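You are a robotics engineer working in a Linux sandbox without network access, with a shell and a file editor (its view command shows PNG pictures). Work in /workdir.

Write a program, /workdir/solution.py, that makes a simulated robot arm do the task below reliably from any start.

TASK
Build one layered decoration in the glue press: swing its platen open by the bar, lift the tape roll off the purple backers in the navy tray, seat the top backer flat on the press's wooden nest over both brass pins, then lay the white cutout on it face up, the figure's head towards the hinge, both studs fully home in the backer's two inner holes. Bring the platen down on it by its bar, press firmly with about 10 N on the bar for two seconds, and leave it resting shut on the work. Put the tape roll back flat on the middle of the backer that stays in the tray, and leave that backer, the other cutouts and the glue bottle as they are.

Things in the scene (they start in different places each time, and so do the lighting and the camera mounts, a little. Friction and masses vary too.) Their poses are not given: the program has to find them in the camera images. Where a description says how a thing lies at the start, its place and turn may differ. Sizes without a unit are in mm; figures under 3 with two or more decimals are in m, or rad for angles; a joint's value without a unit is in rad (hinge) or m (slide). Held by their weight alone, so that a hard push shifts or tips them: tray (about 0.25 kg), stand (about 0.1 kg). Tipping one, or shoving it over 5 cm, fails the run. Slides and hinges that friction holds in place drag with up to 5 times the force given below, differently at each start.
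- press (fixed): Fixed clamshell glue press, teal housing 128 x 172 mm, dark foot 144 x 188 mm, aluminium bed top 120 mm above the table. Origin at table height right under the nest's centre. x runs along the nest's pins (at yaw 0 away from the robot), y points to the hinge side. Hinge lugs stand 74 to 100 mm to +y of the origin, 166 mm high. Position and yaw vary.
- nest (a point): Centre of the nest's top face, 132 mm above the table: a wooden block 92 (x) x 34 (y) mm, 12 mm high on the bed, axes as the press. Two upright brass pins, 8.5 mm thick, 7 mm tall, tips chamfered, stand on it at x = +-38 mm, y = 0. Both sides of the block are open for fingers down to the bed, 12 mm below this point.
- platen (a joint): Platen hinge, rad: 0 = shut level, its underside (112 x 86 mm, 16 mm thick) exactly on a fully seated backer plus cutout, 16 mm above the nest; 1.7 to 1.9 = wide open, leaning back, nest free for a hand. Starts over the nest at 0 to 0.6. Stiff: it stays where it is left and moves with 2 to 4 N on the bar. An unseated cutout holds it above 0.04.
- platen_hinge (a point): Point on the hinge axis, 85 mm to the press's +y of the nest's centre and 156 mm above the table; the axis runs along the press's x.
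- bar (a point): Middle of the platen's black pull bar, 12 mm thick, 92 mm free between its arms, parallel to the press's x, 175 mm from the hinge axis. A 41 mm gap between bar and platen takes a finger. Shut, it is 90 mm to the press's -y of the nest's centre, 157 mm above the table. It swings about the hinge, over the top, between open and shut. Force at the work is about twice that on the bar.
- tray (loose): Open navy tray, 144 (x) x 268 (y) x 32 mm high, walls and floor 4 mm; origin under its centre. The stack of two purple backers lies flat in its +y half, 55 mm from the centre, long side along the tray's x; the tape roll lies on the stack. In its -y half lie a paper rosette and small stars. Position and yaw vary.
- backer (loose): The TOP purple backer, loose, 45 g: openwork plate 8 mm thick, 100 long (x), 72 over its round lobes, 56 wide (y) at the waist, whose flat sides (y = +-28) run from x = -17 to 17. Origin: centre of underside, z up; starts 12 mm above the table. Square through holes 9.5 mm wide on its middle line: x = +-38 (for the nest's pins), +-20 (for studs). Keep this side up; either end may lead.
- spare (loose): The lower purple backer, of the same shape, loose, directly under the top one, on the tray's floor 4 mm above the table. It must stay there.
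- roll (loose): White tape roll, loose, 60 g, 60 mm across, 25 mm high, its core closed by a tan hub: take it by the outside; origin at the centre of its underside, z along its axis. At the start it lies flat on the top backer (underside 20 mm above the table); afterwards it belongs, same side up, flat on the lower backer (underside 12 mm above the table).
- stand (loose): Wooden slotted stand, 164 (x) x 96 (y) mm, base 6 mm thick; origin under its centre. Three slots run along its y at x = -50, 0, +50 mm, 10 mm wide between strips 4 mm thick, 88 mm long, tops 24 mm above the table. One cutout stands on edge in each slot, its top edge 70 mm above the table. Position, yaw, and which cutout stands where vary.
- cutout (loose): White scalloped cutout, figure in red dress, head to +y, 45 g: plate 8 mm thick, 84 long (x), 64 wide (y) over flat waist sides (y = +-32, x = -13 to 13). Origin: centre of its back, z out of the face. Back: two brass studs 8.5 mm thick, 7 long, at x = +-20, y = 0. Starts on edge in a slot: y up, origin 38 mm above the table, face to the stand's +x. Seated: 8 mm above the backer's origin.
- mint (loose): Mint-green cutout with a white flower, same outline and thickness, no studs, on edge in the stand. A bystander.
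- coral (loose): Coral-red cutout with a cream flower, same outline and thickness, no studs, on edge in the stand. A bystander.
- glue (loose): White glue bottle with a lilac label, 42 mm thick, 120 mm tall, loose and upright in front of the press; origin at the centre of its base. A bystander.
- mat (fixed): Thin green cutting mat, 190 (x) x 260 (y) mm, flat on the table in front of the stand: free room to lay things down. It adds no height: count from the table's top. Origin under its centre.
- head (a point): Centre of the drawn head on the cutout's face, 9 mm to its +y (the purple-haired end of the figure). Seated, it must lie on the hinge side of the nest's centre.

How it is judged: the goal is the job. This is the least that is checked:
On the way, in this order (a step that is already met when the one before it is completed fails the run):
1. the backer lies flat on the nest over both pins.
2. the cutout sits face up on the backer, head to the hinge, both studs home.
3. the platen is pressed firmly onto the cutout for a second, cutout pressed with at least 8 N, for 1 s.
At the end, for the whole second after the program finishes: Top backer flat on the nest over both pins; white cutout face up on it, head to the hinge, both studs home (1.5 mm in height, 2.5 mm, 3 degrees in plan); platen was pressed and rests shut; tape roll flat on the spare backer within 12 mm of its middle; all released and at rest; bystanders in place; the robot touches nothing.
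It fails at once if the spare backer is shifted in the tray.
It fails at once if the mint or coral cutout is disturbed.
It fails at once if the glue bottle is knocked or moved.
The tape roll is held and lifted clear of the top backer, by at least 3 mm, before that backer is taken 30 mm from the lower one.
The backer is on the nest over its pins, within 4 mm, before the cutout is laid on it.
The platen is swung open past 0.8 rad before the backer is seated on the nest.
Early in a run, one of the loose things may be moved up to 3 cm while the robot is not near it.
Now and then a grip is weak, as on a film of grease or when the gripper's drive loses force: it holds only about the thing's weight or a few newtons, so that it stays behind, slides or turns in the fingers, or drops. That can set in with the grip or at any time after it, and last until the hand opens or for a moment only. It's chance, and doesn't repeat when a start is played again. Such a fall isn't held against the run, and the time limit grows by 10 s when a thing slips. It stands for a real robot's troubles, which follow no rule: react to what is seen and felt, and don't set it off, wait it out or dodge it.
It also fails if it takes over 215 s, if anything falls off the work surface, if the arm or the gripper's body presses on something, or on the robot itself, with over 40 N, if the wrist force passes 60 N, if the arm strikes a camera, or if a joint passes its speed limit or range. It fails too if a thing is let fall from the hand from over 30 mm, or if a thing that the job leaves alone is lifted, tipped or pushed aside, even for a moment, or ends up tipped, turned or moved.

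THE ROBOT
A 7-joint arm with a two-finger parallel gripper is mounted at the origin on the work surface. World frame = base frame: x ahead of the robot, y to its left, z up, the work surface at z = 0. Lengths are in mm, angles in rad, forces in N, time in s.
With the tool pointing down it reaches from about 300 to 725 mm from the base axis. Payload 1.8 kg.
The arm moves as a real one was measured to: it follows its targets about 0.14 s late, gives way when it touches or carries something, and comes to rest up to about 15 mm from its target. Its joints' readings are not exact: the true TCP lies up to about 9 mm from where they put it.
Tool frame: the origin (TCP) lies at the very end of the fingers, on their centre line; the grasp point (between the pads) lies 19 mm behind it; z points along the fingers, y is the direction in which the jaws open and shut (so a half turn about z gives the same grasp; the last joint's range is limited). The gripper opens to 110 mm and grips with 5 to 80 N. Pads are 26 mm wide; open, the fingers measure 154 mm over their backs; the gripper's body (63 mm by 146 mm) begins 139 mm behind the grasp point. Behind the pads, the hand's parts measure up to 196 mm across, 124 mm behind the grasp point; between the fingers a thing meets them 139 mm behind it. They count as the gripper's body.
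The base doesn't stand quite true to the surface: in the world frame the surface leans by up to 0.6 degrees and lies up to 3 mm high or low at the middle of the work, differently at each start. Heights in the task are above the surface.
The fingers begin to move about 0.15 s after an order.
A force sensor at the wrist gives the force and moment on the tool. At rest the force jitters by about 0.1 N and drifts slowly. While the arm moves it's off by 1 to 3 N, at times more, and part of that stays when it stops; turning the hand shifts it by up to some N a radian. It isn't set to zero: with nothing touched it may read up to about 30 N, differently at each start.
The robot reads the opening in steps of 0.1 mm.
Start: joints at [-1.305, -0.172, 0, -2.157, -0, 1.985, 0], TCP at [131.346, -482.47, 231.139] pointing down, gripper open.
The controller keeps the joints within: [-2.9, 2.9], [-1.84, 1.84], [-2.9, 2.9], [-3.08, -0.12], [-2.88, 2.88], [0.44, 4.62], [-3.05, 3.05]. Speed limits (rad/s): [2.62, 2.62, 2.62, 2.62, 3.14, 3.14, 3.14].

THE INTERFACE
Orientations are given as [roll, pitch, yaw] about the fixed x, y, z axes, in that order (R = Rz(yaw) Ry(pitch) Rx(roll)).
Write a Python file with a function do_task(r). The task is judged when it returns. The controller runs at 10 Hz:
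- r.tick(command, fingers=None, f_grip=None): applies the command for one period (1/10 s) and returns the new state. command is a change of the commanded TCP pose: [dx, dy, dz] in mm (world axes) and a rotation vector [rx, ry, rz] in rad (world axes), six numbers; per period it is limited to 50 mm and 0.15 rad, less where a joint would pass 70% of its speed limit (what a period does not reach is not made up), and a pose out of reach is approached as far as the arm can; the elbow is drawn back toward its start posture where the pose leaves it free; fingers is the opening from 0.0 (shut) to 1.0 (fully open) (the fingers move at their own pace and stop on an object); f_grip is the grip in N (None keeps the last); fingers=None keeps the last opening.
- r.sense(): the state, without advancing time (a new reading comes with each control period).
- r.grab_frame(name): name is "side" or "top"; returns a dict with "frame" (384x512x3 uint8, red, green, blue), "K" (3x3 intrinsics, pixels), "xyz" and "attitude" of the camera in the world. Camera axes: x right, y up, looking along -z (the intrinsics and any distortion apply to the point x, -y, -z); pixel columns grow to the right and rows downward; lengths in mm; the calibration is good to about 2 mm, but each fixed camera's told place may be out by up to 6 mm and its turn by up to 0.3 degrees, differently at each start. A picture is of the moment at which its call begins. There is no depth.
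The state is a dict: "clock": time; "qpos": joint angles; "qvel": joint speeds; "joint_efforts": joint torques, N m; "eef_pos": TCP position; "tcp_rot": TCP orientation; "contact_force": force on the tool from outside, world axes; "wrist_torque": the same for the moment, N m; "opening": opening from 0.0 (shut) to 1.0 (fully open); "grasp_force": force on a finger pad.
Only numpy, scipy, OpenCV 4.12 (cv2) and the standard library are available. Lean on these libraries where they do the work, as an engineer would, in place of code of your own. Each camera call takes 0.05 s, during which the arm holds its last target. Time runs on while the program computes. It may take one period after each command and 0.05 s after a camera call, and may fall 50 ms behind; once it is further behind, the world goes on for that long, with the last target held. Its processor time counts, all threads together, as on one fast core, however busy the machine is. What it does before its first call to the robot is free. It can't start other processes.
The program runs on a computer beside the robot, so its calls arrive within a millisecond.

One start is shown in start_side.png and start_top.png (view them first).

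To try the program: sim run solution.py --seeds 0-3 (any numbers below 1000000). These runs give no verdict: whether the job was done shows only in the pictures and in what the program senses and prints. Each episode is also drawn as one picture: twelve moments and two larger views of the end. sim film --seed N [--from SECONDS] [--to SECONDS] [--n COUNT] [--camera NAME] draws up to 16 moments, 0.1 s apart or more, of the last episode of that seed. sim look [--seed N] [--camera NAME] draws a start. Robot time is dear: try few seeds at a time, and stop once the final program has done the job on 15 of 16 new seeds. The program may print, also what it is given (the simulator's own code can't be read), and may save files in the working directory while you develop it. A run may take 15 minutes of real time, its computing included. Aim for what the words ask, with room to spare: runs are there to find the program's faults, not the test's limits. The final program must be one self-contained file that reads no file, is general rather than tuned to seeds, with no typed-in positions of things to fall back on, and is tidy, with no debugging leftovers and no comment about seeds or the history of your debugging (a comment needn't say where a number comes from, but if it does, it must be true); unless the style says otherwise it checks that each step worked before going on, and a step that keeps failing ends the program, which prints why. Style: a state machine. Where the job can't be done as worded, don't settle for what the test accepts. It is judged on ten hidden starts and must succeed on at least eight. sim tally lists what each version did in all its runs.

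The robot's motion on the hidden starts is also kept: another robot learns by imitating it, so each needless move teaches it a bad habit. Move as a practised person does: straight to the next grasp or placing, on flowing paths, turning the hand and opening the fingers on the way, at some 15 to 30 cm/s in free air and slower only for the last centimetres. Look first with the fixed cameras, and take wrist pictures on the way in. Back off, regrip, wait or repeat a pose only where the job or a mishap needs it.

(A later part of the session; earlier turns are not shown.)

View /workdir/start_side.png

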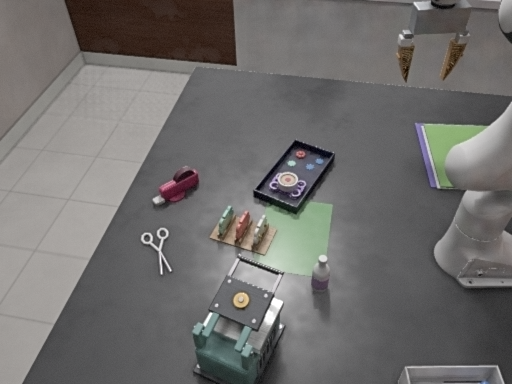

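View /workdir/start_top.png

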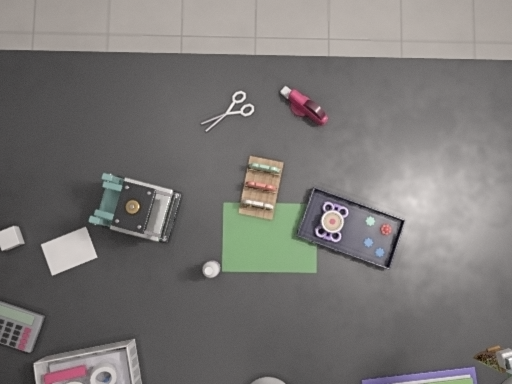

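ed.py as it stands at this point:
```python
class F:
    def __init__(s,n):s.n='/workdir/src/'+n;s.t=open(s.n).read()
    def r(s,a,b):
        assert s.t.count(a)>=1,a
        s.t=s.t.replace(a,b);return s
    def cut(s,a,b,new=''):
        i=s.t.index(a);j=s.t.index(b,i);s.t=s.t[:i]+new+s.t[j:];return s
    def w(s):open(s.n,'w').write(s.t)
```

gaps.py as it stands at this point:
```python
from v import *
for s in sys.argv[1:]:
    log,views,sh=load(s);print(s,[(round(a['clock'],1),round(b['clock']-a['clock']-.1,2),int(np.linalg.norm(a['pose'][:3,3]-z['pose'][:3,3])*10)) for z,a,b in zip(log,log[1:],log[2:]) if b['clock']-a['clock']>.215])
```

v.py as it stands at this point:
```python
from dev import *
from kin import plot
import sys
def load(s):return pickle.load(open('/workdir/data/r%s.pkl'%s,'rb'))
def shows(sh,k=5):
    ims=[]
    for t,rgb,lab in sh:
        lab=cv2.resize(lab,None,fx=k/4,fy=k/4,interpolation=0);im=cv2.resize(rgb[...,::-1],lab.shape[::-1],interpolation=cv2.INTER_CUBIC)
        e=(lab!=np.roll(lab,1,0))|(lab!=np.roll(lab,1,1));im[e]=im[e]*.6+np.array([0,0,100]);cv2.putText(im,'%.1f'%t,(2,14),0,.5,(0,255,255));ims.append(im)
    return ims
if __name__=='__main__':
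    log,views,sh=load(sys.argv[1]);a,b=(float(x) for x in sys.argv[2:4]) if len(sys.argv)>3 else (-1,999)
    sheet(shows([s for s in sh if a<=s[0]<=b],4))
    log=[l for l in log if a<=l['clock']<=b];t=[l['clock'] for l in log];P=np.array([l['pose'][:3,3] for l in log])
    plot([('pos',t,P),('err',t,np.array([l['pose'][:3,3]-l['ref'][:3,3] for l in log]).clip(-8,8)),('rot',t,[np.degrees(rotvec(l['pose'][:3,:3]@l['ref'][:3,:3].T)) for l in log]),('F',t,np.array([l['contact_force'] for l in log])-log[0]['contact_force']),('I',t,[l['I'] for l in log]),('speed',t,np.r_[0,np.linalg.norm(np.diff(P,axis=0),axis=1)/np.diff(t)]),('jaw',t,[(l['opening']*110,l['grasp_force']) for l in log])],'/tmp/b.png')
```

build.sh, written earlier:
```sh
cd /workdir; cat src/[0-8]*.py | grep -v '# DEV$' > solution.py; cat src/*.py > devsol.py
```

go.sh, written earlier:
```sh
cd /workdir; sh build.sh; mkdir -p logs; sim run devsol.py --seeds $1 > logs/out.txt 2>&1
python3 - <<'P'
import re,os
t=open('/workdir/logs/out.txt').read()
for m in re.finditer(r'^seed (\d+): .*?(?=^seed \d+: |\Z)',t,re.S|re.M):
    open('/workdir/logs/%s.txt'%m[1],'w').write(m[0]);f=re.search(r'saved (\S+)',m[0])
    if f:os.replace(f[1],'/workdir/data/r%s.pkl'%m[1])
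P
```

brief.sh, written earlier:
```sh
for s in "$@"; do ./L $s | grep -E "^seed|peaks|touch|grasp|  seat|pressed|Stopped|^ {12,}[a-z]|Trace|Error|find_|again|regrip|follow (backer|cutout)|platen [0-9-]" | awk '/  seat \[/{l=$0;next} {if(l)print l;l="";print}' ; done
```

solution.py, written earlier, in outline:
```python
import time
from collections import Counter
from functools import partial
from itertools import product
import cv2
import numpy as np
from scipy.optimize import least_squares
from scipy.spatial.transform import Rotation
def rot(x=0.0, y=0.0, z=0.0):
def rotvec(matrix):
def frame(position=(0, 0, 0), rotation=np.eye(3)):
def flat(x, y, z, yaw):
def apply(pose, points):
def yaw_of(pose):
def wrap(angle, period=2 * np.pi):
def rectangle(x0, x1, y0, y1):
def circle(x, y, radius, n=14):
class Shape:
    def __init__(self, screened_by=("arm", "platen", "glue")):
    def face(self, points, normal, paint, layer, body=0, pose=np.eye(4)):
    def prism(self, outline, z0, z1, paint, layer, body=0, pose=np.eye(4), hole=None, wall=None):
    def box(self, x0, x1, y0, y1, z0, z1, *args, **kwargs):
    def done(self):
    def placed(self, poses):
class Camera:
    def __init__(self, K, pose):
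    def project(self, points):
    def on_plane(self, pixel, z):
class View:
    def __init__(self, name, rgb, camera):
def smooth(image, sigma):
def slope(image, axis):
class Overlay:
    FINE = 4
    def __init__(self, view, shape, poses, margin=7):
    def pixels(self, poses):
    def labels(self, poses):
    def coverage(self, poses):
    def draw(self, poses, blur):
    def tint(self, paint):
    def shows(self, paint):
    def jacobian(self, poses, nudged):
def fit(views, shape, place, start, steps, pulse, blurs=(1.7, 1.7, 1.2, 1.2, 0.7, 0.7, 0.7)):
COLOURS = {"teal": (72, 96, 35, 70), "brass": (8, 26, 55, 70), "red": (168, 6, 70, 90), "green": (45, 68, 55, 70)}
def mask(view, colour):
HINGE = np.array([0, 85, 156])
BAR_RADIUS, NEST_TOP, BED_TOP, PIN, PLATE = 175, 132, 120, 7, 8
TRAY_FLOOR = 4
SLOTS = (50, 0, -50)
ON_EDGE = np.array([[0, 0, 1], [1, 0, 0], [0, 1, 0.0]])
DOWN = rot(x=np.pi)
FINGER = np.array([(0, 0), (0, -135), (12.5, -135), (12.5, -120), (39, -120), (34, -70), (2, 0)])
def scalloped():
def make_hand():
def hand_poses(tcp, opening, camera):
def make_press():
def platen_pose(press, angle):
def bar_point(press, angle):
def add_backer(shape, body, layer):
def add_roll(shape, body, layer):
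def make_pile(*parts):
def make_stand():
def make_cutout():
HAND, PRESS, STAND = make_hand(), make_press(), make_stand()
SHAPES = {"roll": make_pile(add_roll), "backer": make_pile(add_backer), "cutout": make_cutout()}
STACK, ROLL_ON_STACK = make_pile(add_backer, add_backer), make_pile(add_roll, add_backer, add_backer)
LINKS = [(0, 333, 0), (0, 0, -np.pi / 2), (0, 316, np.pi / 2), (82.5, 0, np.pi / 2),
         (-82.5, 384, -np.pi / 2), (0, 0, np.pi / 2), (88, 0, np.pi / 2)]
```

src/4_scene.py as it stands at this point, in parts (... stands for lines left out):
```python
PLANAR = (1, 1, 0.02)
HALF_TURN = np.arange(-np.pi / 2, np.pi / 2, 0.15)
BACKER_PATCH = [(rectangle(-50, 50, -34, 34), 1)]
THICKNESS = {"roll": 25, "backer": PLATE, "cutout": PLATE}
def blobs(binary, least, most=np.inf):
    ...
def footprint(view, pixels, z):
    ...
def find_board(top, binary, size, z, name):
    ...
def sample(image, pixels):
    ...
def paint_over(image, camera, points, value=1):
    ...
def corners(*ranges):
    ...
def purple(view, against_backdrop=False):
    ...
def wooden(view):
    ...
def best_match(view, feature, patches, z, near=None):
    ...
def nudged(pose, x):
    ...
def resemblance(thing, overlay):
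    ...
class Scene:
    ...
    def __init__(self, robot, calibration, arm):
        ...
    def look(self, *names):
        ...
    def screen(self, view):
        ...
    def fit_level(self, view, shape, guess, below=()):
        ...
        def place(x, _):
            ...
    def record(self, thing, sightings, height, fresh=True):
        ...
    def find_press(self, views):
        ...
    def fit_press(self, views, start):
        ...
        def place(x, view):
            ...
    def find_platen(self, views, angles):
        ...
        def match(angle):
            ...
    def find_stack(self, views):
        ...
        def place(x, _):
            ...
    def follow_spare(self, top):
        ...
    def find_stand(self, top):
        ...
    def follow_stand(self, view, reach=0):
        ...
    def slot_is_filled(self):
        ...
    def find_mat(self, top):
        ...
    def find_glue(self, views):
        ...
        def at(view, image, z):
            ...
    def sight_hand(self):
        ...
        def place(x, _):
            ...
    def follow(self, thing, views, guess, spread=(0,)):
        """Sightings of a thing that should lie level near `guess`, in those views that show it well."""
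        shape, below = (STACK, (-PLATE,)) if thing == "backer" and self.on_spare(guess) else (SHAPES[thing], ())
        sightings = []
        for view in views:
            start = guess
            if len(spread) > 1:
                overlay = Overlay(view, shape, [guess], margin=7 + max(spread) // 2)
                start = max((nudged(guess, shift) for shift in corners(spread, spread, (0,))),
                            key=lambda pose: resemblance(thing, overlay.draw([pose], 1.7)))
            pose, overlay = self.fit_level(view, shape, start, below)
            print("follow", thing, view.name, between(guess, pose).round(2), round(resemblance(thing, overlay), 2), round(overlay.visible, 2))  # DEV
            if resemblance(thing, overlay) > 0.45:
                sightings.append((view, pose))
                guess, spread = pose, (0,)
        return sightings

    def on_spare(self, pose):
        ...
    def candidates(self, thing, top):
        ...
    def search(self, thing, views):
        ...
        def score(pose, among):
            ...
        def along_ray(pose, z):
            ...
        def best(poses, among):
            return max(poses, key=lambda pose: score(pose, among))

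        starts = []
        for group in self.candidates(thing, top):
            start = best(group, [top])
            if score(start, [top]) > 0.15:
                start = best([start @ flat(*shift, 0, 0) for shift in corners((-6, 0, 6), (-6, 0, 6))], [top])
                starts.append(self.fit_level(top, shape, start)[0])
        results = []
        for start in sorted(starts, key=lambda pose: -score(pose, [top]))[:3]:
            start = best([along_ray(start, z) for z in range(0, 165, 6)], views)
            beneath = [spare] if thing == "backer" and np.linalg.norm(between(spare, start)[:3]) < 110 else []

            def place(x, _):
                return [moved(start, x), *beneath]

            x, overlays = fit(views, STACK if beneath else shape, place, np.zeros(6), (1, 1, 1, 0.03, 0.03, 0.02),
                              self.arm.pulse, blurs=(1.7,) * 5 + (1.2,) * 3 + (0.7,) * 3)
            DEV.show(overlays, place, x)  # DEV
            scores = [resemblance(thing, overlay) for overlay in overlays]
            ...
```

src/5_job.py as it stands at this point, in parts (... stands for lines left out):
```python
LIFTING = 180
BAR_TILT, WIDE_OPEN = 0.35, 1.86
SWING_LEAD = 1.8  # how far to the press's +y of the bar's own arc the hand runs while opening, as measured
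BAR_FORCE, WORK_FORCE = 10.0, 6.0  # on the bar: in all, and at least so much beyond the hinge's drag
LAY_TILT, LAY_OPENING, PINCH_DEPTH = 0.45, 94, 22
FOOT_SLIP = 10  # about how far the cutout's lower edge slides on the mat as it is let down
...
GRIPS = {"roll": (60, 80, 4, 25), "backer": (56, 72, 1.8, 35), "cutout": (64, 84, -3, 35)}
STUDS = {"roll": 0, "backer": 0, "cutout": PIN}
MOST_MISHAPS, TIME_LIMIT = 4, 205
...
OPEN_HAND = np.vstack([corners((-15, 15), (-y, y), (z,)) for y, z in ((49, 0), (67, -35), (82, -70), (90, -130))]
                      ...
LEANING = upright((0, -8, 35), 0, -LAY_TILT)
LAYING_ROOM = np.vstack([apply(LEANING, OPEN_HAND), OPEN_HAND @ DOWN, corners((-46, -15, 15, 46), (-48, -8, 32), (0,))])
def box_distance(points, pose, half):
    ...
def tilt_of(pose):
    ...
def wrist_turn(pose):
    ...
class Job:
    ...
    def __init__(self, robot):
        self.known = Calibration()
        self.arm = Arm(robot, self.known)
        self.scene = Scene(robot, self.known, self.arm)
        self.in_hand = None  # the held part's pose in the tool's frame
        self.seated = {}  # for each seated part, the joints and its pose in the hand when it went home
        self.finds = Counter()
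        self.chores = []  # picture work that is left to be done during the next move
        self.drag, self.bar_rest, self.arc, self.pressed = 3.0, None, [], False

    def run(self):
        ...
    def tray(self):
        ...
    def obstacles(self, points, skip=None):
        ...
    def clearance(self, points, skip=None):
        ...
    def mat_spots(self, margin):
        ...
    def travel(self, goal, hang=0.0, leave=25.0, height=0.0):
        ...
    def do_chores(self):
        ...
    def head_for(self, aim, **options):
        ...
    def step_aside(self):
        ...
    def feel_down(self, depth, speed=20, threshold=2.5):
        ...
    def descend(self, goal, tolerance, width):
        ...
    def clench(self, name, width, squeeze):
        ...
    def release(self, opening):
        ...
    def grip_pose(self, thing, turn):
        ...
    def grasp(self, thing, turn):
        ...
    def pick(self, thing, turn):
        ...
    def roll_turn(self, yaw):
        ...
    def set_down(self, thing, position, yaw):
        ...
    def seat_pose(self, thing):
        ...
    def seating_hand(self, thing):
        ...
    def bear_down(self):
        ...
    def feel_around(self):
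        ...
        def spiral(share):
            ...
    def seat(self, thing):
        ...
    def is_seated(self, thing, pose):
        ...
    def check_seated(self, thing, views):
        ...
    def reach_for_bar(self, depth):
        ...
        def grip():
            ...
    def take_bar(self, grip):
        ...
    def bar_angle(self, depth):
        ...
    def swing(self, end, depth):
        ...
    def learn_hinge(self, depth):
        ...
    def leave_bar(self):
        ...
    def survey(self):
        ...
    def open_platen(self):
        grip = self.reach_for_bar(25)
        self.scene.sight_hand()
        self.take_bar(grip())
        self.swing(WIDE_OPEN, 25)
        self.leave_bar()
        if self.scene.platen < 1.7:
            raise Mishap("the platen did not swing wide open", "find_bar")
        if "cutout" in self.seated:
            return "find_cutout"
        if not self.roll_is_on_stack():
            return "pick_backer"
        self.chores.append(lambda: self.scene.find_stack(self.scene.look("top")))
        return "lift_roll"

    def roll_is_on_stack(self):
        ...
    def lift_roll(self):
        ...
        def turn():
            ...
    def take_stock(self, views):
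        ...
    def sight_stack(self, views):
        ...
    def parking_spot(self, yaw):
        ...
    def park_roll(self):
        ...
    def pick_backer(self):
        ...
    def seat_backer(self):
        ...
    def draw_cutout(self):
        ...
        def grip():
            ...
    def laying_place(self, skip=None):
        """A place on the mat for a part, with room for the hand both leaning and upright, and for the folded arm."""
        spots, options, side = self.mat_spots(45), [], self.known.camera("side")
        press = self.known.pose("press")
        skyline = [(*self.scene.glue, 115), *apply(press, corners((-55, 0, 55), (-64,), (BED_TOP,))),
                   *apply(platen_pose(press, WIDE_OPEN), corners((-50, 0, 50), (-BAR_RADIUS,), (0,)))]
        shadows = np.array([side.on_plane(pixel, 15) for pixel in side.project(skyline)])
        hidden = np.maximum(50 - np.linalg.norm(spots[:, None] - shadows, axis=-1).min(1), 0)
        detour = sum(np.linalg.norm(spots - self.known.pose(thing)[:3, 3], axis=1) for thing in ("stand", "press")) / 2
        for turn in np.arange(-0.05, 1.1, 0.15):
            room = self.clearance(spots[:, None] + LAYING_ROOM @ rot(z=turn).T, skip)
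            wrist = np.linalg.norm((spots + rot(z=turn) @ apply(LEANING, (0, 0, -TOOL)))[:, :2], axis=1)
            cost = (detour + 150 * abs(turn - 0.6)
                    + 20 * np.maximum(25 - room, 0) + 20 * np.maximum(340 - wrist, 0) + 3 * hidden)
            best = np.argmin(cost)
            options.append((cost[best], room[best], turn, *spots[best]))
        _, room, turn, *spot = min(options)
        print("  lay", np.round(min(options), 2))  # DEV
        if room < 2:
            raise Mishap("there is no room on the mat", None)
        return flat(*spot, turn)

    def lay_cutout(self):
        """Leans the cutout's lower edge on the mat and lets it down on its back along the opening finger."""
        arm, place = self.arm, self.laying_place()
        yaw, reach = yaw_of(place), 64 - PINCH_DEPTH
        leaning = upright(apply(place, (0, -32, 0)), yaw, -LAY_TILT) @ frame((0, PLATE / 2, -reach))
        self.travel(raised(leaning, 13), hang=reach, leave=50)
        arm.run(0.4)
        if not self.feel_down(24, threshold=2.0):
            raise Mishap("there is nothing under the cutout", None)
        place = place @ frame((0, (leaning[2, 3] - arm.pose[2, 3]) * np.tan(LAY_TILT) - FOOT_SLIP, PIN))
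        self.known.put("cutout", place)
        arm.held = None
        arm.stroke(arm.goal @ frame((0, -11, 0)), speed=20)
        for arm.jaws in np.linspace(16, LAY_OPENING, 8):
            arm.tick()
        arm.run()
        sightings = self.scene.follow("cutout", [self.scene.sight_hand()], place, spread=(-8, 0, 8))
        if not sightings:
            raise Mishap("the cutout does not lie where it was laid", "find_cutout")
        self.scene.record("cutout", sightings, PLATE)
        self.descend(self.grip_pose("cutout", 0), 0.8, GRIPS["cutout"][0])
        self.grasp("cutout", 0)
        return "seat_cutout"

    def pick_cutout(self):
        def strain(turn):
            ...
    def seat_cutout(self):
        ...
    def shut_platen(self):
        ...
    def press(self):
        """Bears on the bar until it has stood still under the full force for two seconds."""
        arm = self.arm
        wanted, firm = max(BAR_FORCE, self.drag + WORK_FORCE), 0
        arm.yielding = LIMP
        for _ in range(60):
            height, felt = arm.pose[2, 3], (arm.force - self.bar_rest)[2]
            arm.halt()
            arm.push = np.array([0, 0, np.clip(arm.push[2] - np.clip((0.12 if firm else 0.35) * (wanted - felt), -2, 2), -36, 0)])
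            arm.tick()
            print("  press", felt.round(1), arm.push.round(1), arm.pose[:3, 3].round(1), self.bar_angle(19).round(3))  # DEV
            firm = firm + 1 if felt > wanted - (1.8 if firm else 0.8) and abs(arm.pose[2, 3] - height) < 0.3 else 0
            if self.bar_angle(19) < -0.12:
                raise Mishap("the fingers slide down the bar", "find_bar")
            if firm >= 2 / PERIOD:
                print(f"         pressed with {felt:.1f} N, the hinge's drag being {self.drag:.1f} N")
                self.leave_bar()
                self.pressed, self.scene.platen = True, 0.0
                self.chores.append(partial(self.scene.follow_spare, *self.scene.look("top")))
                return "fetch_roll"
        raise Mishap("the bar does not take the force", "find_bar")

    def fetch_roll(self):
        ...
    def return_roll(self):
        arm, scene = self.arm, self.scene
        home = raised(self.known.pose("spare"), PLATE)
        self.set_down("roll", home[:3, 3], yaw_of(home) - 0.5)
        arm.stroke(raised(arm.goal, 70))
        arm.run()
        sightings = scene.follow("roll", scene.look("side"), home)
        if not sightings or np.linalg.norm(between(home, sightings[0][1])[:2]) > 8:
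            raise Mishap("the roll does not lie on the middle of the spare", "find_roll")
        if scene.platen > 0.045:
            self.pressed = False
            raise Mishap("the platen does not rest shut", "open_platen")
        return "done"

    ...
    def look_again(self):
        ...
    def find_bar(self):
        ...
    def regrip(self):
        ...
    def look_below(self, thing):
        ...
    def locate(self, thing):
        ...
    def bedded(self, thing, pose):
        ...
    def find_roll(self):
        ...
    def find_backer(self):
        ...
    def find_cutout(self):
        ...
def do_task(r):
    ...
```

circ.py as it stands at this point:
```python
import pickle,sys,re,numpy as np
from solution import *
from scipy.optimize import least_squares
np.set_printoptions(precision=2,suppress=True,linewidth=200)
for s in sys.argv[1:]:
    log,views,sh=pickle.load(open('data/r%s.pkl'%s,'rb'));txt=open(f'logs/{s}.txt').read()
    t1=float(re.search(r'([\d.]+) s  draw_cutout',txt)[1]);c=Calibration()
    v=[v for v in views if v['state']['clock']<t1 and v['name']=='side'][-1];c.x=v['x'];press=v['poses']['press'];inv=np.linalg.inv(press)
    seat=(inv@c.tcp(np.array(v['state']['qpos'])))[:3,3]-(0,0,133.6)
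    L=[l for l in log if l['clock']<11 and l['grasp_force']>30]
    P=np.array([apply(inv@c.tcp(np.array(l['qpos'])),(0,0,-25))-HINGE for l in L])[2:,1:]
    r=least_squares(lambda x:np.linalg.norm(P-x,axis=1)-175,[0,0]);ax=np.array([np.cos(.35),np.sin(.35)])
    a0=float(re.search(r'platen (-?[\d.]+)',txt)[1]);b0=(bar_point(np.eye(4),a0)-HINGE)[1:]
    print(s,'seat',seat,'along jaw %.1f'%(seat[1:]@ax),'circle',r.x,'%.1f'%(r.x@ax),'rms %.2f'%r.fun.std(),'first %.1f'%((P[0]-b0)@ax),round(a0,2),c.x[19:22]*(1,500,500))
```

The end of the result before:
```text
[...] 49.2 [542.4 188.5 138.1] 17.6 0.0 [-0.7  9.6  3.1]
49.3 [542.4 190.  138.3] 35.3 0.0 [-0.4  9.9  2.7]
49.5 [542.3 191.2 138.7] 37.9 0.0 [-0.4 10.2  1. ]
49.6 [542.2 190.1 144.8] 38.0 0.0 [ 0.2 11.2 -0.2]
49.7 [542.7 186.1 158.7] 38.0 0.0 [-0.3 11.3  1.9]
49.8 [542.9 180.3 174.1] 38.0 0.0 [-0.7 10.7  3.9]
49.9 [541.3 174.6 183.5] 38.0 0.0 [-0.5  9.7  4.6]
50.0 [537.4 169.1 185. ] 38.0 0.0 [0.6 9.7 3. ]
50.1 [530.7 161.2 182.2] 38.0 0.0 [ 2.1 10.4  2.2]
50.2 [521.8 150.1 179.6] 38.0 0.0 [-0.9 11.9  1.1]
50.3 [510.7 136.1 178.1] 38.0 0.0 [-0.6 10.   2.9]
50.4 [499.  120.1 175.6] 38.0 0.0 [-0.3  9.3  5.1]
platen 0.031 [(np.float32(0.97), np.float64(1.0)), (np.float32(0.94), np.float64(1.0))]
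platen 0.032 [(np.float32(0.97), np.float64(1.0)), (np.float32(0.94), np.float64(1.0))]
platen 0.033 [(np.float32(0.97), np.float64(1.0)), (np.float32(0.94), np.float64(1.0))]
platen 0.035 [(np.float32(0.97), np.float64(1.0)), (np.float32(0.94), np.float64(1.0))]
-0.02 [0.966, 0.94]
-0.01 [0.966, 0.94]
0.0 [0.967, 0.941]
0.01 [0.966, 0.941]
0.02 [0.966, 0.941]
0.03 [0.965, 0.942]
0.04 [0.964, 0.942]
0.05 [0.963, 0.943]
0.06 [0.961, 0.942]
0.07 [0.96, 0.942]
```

```bash
cd /workdir && cat > e1.py <<'E'
from ed import F
F('4_scene.py').r("if resemblance(thing, overlay) > 0.45:","if resemblance(thing, overlay) > 0.62:").w()
f=F('5_job.py')
f.r('''        arm.run()
        sightings = self.scene.follow("cutout", [self.scene.sight_hand()], place, spread=(-8, 0, 8))
        if not sightings:
''','''        arm.stroke(upright(apply(place, (0, 4, PLATE + 12)), yaw), overlap=0.2)
        arm.run(0.3)
        sightings = self.scene.follow("cutout", [self.scene.sight_hand()], place, spread=(-8, 0, 8))
        if not sightings:
            self.finds["cutout"] += 1
''')
f.r('''        for turn in np.arange(-0.05''','''        to_camera = np.arctan2(spots[:, 0] - side.centre[0], side.centre[1] - spots[:, 1])
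        for turn in np.arange(-0.05''')
f.cut("            cost = (detour + 150","            best = np.argmin",'''            screened = np.maximum(0.45 - abs(turn - to_camera), 0)
            cost = (detour + 100 * abs(turn - 0.7) + 500 * screened + 3 * hidden
                    + 20 * np.maximum(25 - room, 0) + 20 * np.maximum(340 - wrist, 0))
''')
f.r('''"""A place on the mat for a part, with room for the hand both leaning and upright, and for the folded arm."""''','''"""A place on the mat for a part: with room for the hand and the folded arm, and in the side camera's view."""''')
f.r('''                self.leave_bar()
                self.pressed, self.scene.platen = True, 0.0
''','''                self.pressed, self.felt_gap, self.scene.platen = True, max(self.bar_angle(19), 0), 0.0
                self.leave_bar()
''').r("if scene.platen > 0.045:","if (scene.platen + self.felt_gap) / 2 > 0.035:")
f.r("        self.drag, self.bar_rest, self.arc, self.pressed = 3.0, None, [], False\n","""        self.drag, self.bar_rest = 3.0, None  # the hinge's drag at the bar, and the force read with nothing touched
        self.arc = []  # the joints along the last swing of the bar
        self.pressed, self.felt_gap = False, 0.0
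""").r("        self.finds = Counter()\n","        self.finds = Counter()  # how often each part has been looked for\n")
f.r('''            for overlay''','''            for overlay''') if 0 else 0
f.w()
f=F('4_scene.py').r('''                start = max((nudged(guess, shift) for shift in corners(spread, spread, (0,))),
                            key=lambda pose: resemblance(thing, overlay.draw([pose], 1.7)))
''','''                start = max((nudged(guess, shift) for shift in corners(spread, spread, (0,))),
                            key=lambda pose: overlay.draw([pose], 1.7).match)
''').w()
E
python3 e1.py; sh build.sh; python3 sv.py | sed 's/ pl .*|park/ park/; s/|upd.*//; s/|lay \[[^]]*\]//' | paste - - ;  sh go.sh 11-12; sh brief.sh 11 12; python3 gaps.py 11 12; python3 v.py 12
```

View /tmp/b.png

```text
129902 park 74.0 27.0  [297.37 27.16 0.7 428.16 -3.26 0. ] 	615040 park 22.0 47.0  [185.74 25.08 0.7 447.73 50.22 0. ] 
326273 park 22.0 26.0  [233.79 25.08 0.55 402.17 -19.71 0. ] 	878145 park 48.0 31.0  [231.86 25.08 0.7 472.49 -2.44 0. ] 
845145 park 26.0 33.0  [291.13 28.65 0.7 416.56 15.42 0. ] 	397920 park 24.0 36.0  [257.35 25.08 0.85 454.45 3.34 0. ] 
702212 park 23.0 27.0  [277.23 25.32 0.55 396.15 -0.17 0. ] 	251046 park 33.0 27.0  [246.6 24.81 0.7 437.01 22.17 0. ] 
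421146 park 31.0 25.0  [352.01 24.61 0.4 394.47 -33.35 0. ] 	424166 park 26.0 135.0  [205.29 31.93 0.7 421.39 83.74 0. ] 
427082 park 25.0 29.0  [244.1 24.82 0.7 488.32 10.99 0. ] 	427473 park 30.0 29.0  [225.72 25.08 0.7 445.67 5.85 0. ] 
427586 park 26.0 56.0  [240.93 29.54 0.7 396.05 50.06 0. ] 	431188 park 22.0 35.0  [327.77 18.5 0.7 400.41 34.67 0. ] 
432621 park 24.0 31.0  [234.74 29.62 0.7 472.76 21.37 0. ] 	434370 park 24.0 59.0  [258.01 31.71 0.7 485.57 0.02 0. ] 
434913 park 88.0 27.0  [238.18 25.08 0.7 464.81 -26.14 0. ] 	436931 park 27.0 32.0  [267.19 25.81 0.7 421.29 -8. 0. ] 
437353 park 89.0 26.0  [246.06 26.29 0.7 459.42 -25.36 0. ] 	438332 park 29.0 25.0  [246.22 25.08 0.55 397.66 22.59 0. ] 
439077 park 35.0 27.0  [230.45 25.08 0.7 416.03 10.49 0. ] 	439643 park 33.0 29.0  [361.85 19.13 0.55 397.31 9.18 0. ] 
441605 park 23.0 30.0  [241.49 25.08 0.7 439.01 10.29 0. ] 	447898 park 23.0 25.0  [232.25 25.06 0.7 434.39 12.86 0. ] 
451452 park 66.0 30.0  [239.61 25.08 0.7 468.05 -45.01 0. ] 	454474 park 30.0 25.0  [279.03 25.11 0.55 411.47 -63.39 0. ] 
455198 park 74.0 26.0  [203.83 25.08 0.7 481.96 -16.32 0. ] 	459274 park 90.0 26.0  [251.61 25.08 0.7 458.99 -41.84 0. ] 
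459422 park 25.0 54.0  [235.86 25.08 0.7 443.52 45.79 0. ] 	459909 park 89.0 30.0  [249.96 25.08 0.7 457.09 -59.01 0. ] 
464644 park 25.0 27.0  [218.08 25.08 0.7 414.76 39.45 0. ] 	465025 park 59.0 26.0  [247.12 25.08 0.7 425.39 -42.47 0. ] 
seed 11: ran (59.53 s, 0.57 s of it while the program computed)
  peaks (forces smoothed over 0.04 s; joint_speed as a share of its limit): {'wrist_N': 14.36, 'joint_speed': 0.72}
    platen 0.61 [((0.97), (1.0)), ((0.95), (1.0))]
    touch [ 514.4 -150.    20.7] 5.3 1.7
      lay [263.36  24.72   1.   482.32  36.14   0.  ]
    platen 1.869 [((0.97), (1.0)), ((0.94), (1.0))]
    hinge [2.04 3.06] 0.44
    touch [386.1 -71.6   2.4] 2.8 1.6
     19.2 s  seat_backer
    touch [552.3 303.2 134. ] 6.8 0.1
      seat [-0.58   0.06   0.72  -0.     0.001  0.   ] [-4.1  1.9  5.6]
    seated? backer [ 0.1 -0.1  0. ] 0.001
    seated? backer [0.6 0.7 0. ] 0.008
      lay [228.66  25.51   0.7  482.32  36.14   0.  ]
    touch [492.2  22.7  37.1] 2.8 2.1
    follow cutout side [ 3.54 -1.62  0.    0.    0.    0.02] 0.9 0.72
     34.4 s  seat_cutout
    touch [552.2 303.1 144.2] 2.7 0.9
      seat [ 3.212 -0.607  1.168 -0.    -0.002  0.021] [-3.4  2.   4.3]
    follow cutout side [-0.8  1.5  0.   0.   0.   0. ] 0.88 1.0
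    seated? cutout [-0.8  1.5  0. ] 0.002
    seated? cutout [-0.3  1.9  0. ] 0.006
             pressed with 13.5 N, the hinge's drag being 6.5 N
    platen -0.003 [((0.97), (1.0)), ((0.96), (1.0))]
    touch [ 512.3 -149.    16.5] 3.1 2.5
    The decoration is pressed and the roll is back.
seed 12: ran (59.26 s, 0.51 s of it while the program computed)
  peaks (forces smoothed over 0.04 s; joint_speed as a share of its limit): {'wrist_N': 13.99, 'joint_speed': 0.72}
    platen 0.359 [((0.95), (1.0)), ((0.97), (1.0))]
    touch [ 562.8 -176.5   22.2] 6.0 1.2
      lay [284.99  25.08   1.   467.46   6.34   0.  ]
    platen 1.858 [((0.96), (1.0)), ((0.94), (1.0))]
    hinge [1.65 4.46] 0.42
    touch [433.1 -91.5  10. ] 8.2 0.4
     18.7 s  seat_backer
    touch [579.4 290.2 134.1] 4.4 1.2
      seat [-0.518  0.216  0.056 -0.001  0.001  0.   ] [0.9 5.2 7.8]
    seated? backer [ 0.7 -0.8  0. ] -0.004
    seated? backer [1.9 0.4 0. ] 0.009
      lay [286.13  25.08   1.   467.46   6.34   0.  ]
    touch [480.8  -2.9  37.2] 3.8 2.2
    follow cutout side [-8.52 -0.21  0.    0.    0.    0.  ] 0.84 0.78
     33.7 s  seat_cutout
    touch [578.5 288.9 144.6] 3.5 3.1
      seat [ 1.87   0.895  2.126  0.    -0.001  0.039] [1.5 6.  5.5]
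    follow cutout side [-0.14  0.53  0.    0.    0.    0.02] 0.92 0.94
    seated? cutout [-0.1  0.5  0. ] 0.022
    seated? cutout [0.9 1.4 0. ] 0.016
             pressed with 14.2 N, the hinge's drag being 8.2 N
    platen -0.006 [((0.95), (1.0)), ((0.96), (1.0))]
    touch [ 561.2 -178.9   17. ] 4.2 1.1
    The decoration is pressed and the roll is back.
seed 11 drawn, picture: /workdir/pics/film_58_11.png
seed 12 drawn, picture: /workdir/pics/film_58_12.png
11 [(51.1, 0.12, 19)]
12 []
```

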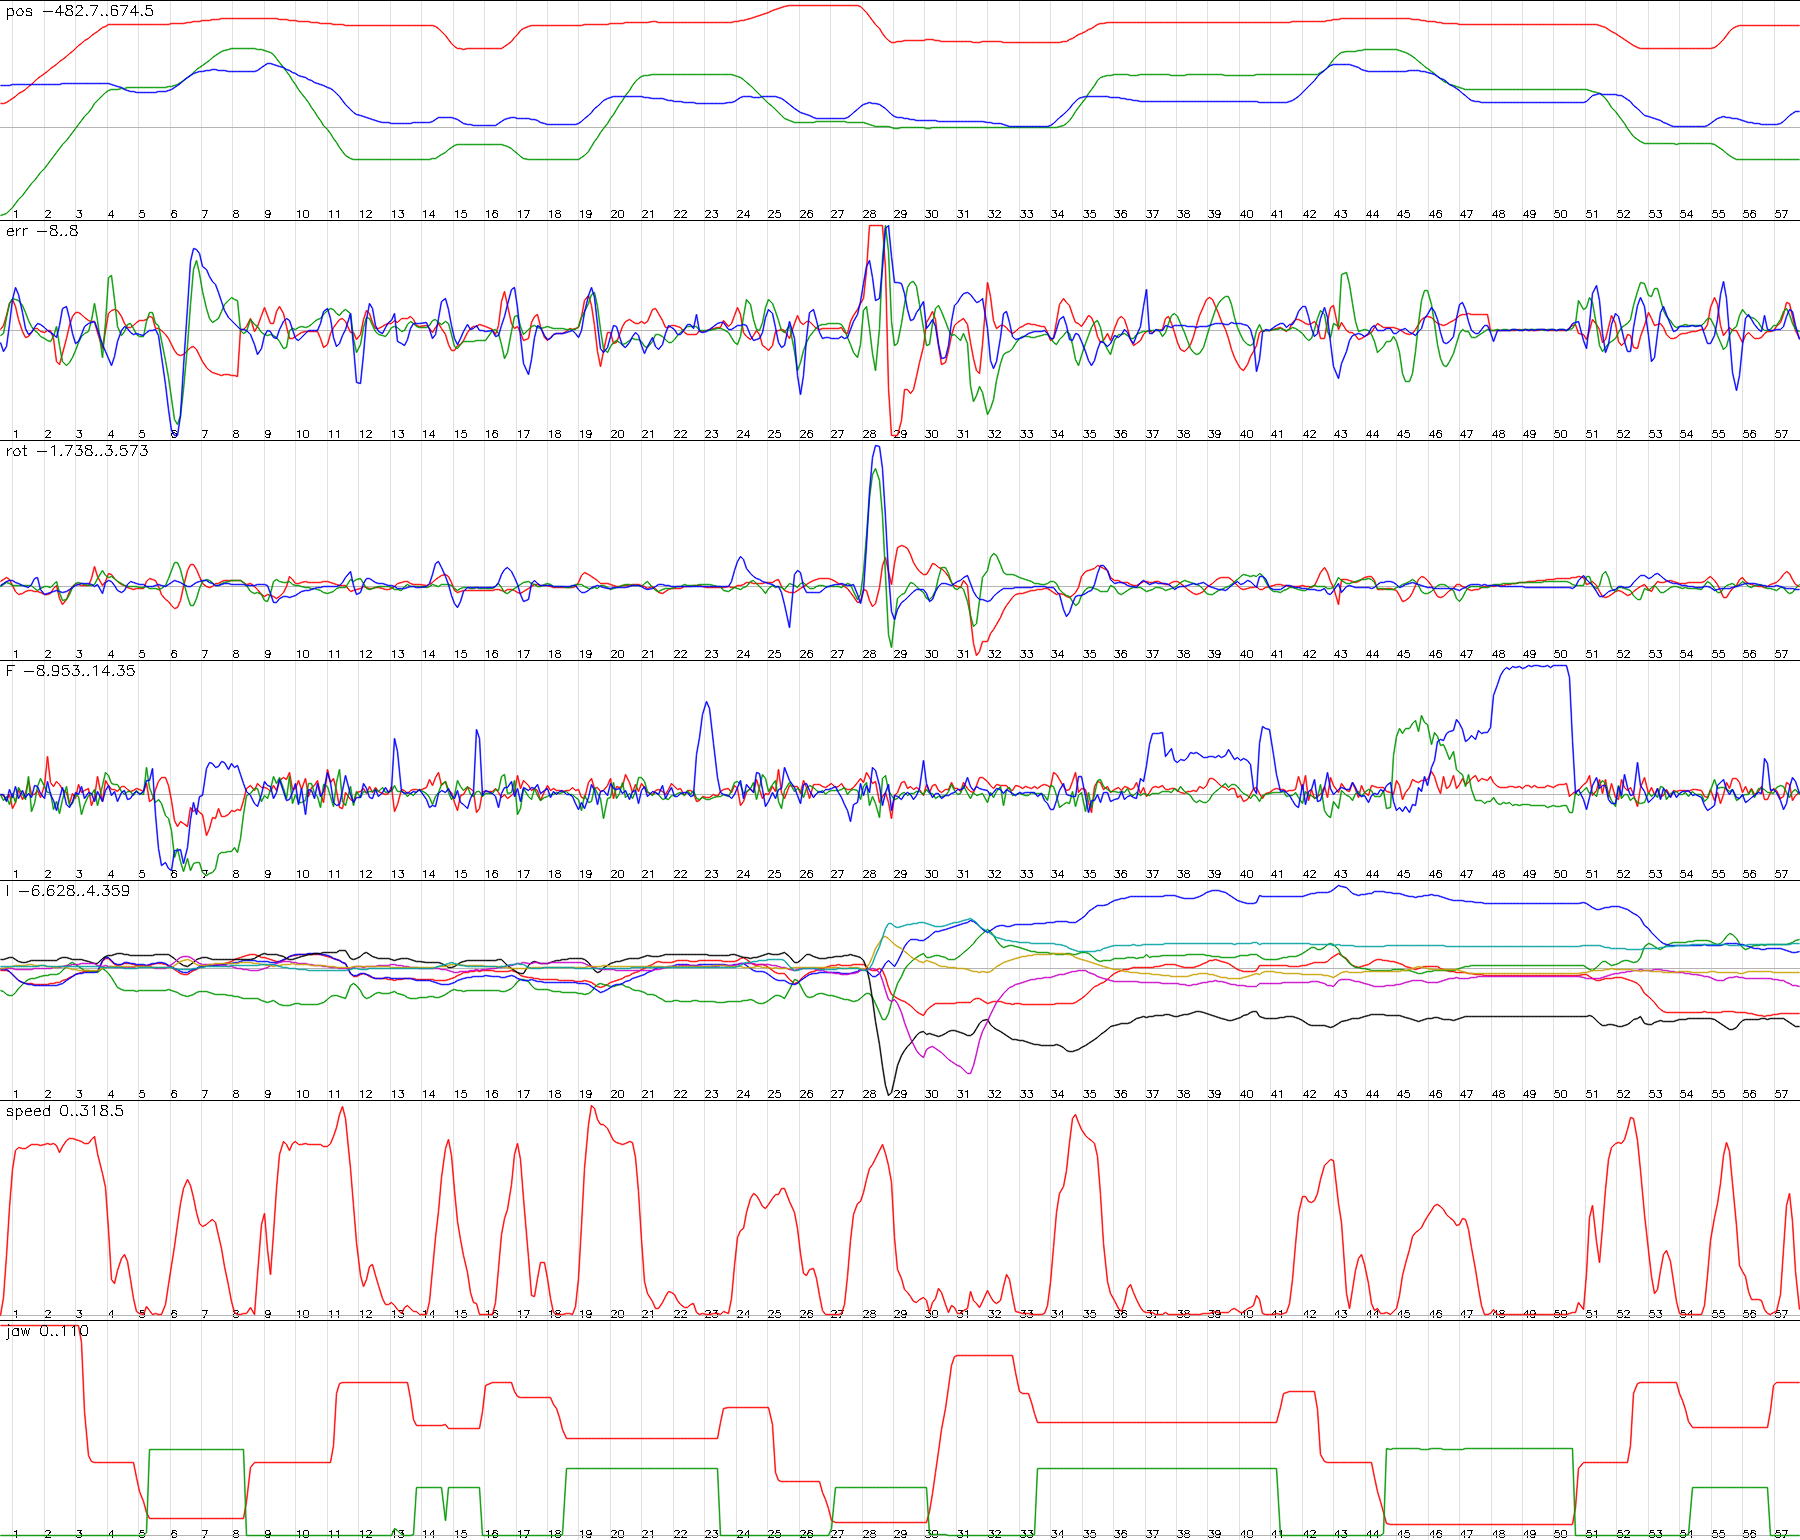

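```bash
cd /workdir && cat > ih.py <<'E'
from v import load,sheet,show
import re,sys
from solution import *
np.set_printoptions(precision=2,suppress=True,linewidth=200)
ims=[];nop=lambda:0
for s in sys.argv[1:]:
    log,views,sh=load(s);txt=open(f'logs/{s}.txt').read()
    for thing,z in(('backer',1.9),('cutout',-3.2)):
        t0=float(re.findall(r'([\d.]+) s  seat_'+thing,txt)[-1]);vs=[v for v in views if v['state']['clock']>t0+.5 and v['name']=='side'];v,e=vs[:2]
        w=View('side',v['rgb'],Camera(v['K'],v['cam']));w.screens=v['screens'];tcp=v['tcp'];op=v['state']['opening']*110
        pl=lambda x,_:hand_poses(frame(tcp[:3,3]+w.camera.pose[:3,:2]@x,tcp[:3,:3]),op,w.camera)
        x,_=fit([w],HAND,pl,(0,0),(1,1),nop);hand=pl(x,w)[-1]
        truth=-(np.linalg.inv(e['poses']['press'])@e['tcp'])[0,3];tyaw=-wrap(yaw_of(e['tcp'])-yaw_of(e['poses']['press']))
        out=[]
        for steps in((1,),(1,1),(1,1,.02)):
            pl2=lambda x,_:[hand@frame(rotation=DOWN)@flat(x[0],0,-z+(x[1] if len(x)>1 else 0),x[2] if len(x)>2 else 0)]
            y,(o,)=fit([w],SHAPES[thing],pl2,np.zeros(len(steps)),steps,nop);out.append(y)
        print(s,thing,'truth %.1f %.3f'%(truth,tyaw),*out,'res %.2f vis %.2f'%(resemblance(thing,o),o.visible));ims.append(show(o,pl2(y,w),5))
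sheet(ims)
E
python3 ih.py 2 5 6 7 8 9 10 11 12 13 | sort -k2,2 -s
```

View /tmp/a.png

```text
2 backer truth -0.2 -0.000 [-0.21] [-0.12 -1.42] [-0.3  -1.13 -0.01] res 0.86 vis 0.44
5 backer truth 0.4 -0.005 [0.03] [ 0.19 -2.55] [ 0.14 -2.3  -0.01] res 0.87 vis 0.47
6 backer truth -0.4 -0.003 [-0.26] [-0.56  2.31] [-0.35  1.43  0.02] res 0.80 vis 0.45
7 backer truth -1.1 0.000 [-1.76] [-1.16 -3.04] [-1.16 -2.92  0.  ] res 0.79 vis 0.51
8 backer truth -0.2 -0.001 [1.09] [ 1.11 -3.29] [ 1.18 -3.54  0.01] res 0.78 vis 0.45
9 backer truth -0.5 0.000 [0.97] [ 0.61 -2.24] [ 0.58 -0.78 -0.03] res 0.84 vis 0.39
10 backer truth -0.6 -0.000 [-1.79] [-1.61 -0.99] [-1.13 -2.13  0.02] res 0.85 vis 0.45
11 backer truth 0.7 -0.000 [4.14] [ 0.92 11.38] [ 1.21 10.74  0.02] res 0.84 vis 0.48
12 backer truth 0.4 -0.000 [2.19] [1.4 3.6] [1.46 2.28 0.03] res 0.76 vis 0.47
13 backer truth -0.1 -0.000 [1.17] [ 1.33 -3.28] [ 1.32 -3.21 -0.  ] res 0.85 vis 0.45
2 cutout truth -1.1 -0.001 [-1.13] [-0.99 -1.38] [-1.11 -0.72 -0.03] res 0.91 vis 0.35
5 cutout truth 0.1 -0.005 [-0.08] [ 0.06 -1.15] [ 0.04 -0.95 -0.01] res 0.96 vis 0.39
6 cutout truth -0.5 -0.002 [-1.67] [-1.71  4.2 ] [-1.12  3.13  0.03] res 0.94 vis 0.36
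7 cutout truth -1.7 -0.001 [-2.98] [-2.32 -3.11] [-2.76 -2.21 -0.03] res 0.94 vis 0.44
8 cutout truth -0.8 -0.003 [-1.67] [-1.87 -3.82] [-1.95 -3.71 -0.01] res 0.77 vis 0.39
9 cutout truth -0.7 0.000 [-1.1] [-1.32 -1.77] [-1.33 -2.19  0.02] res 0.93 vis 0.31
10 cutout truth -1.2 -0.000 [-2.27] [-2.27  0.8 ] [-2.02  0.22  0.01] res 0.95 vis 0.39
11 cutout truth -2.4 -0.021 [-2.56] [-2.39 -0.87] [-3.06  0.69 -0.04] res 0.94 vis 0.45
12 cutout truth -1.0 -0.037 [-1.98] [-1.16 -2.12] [-0.31 -4.05  0.07] res 0.89 vis 0.40
13 cutout truth -0.4 0.000 [-0.07] [-0.14  0.04] [-0.6   1.09 -0.03] res 0.94 vis 0.38
```

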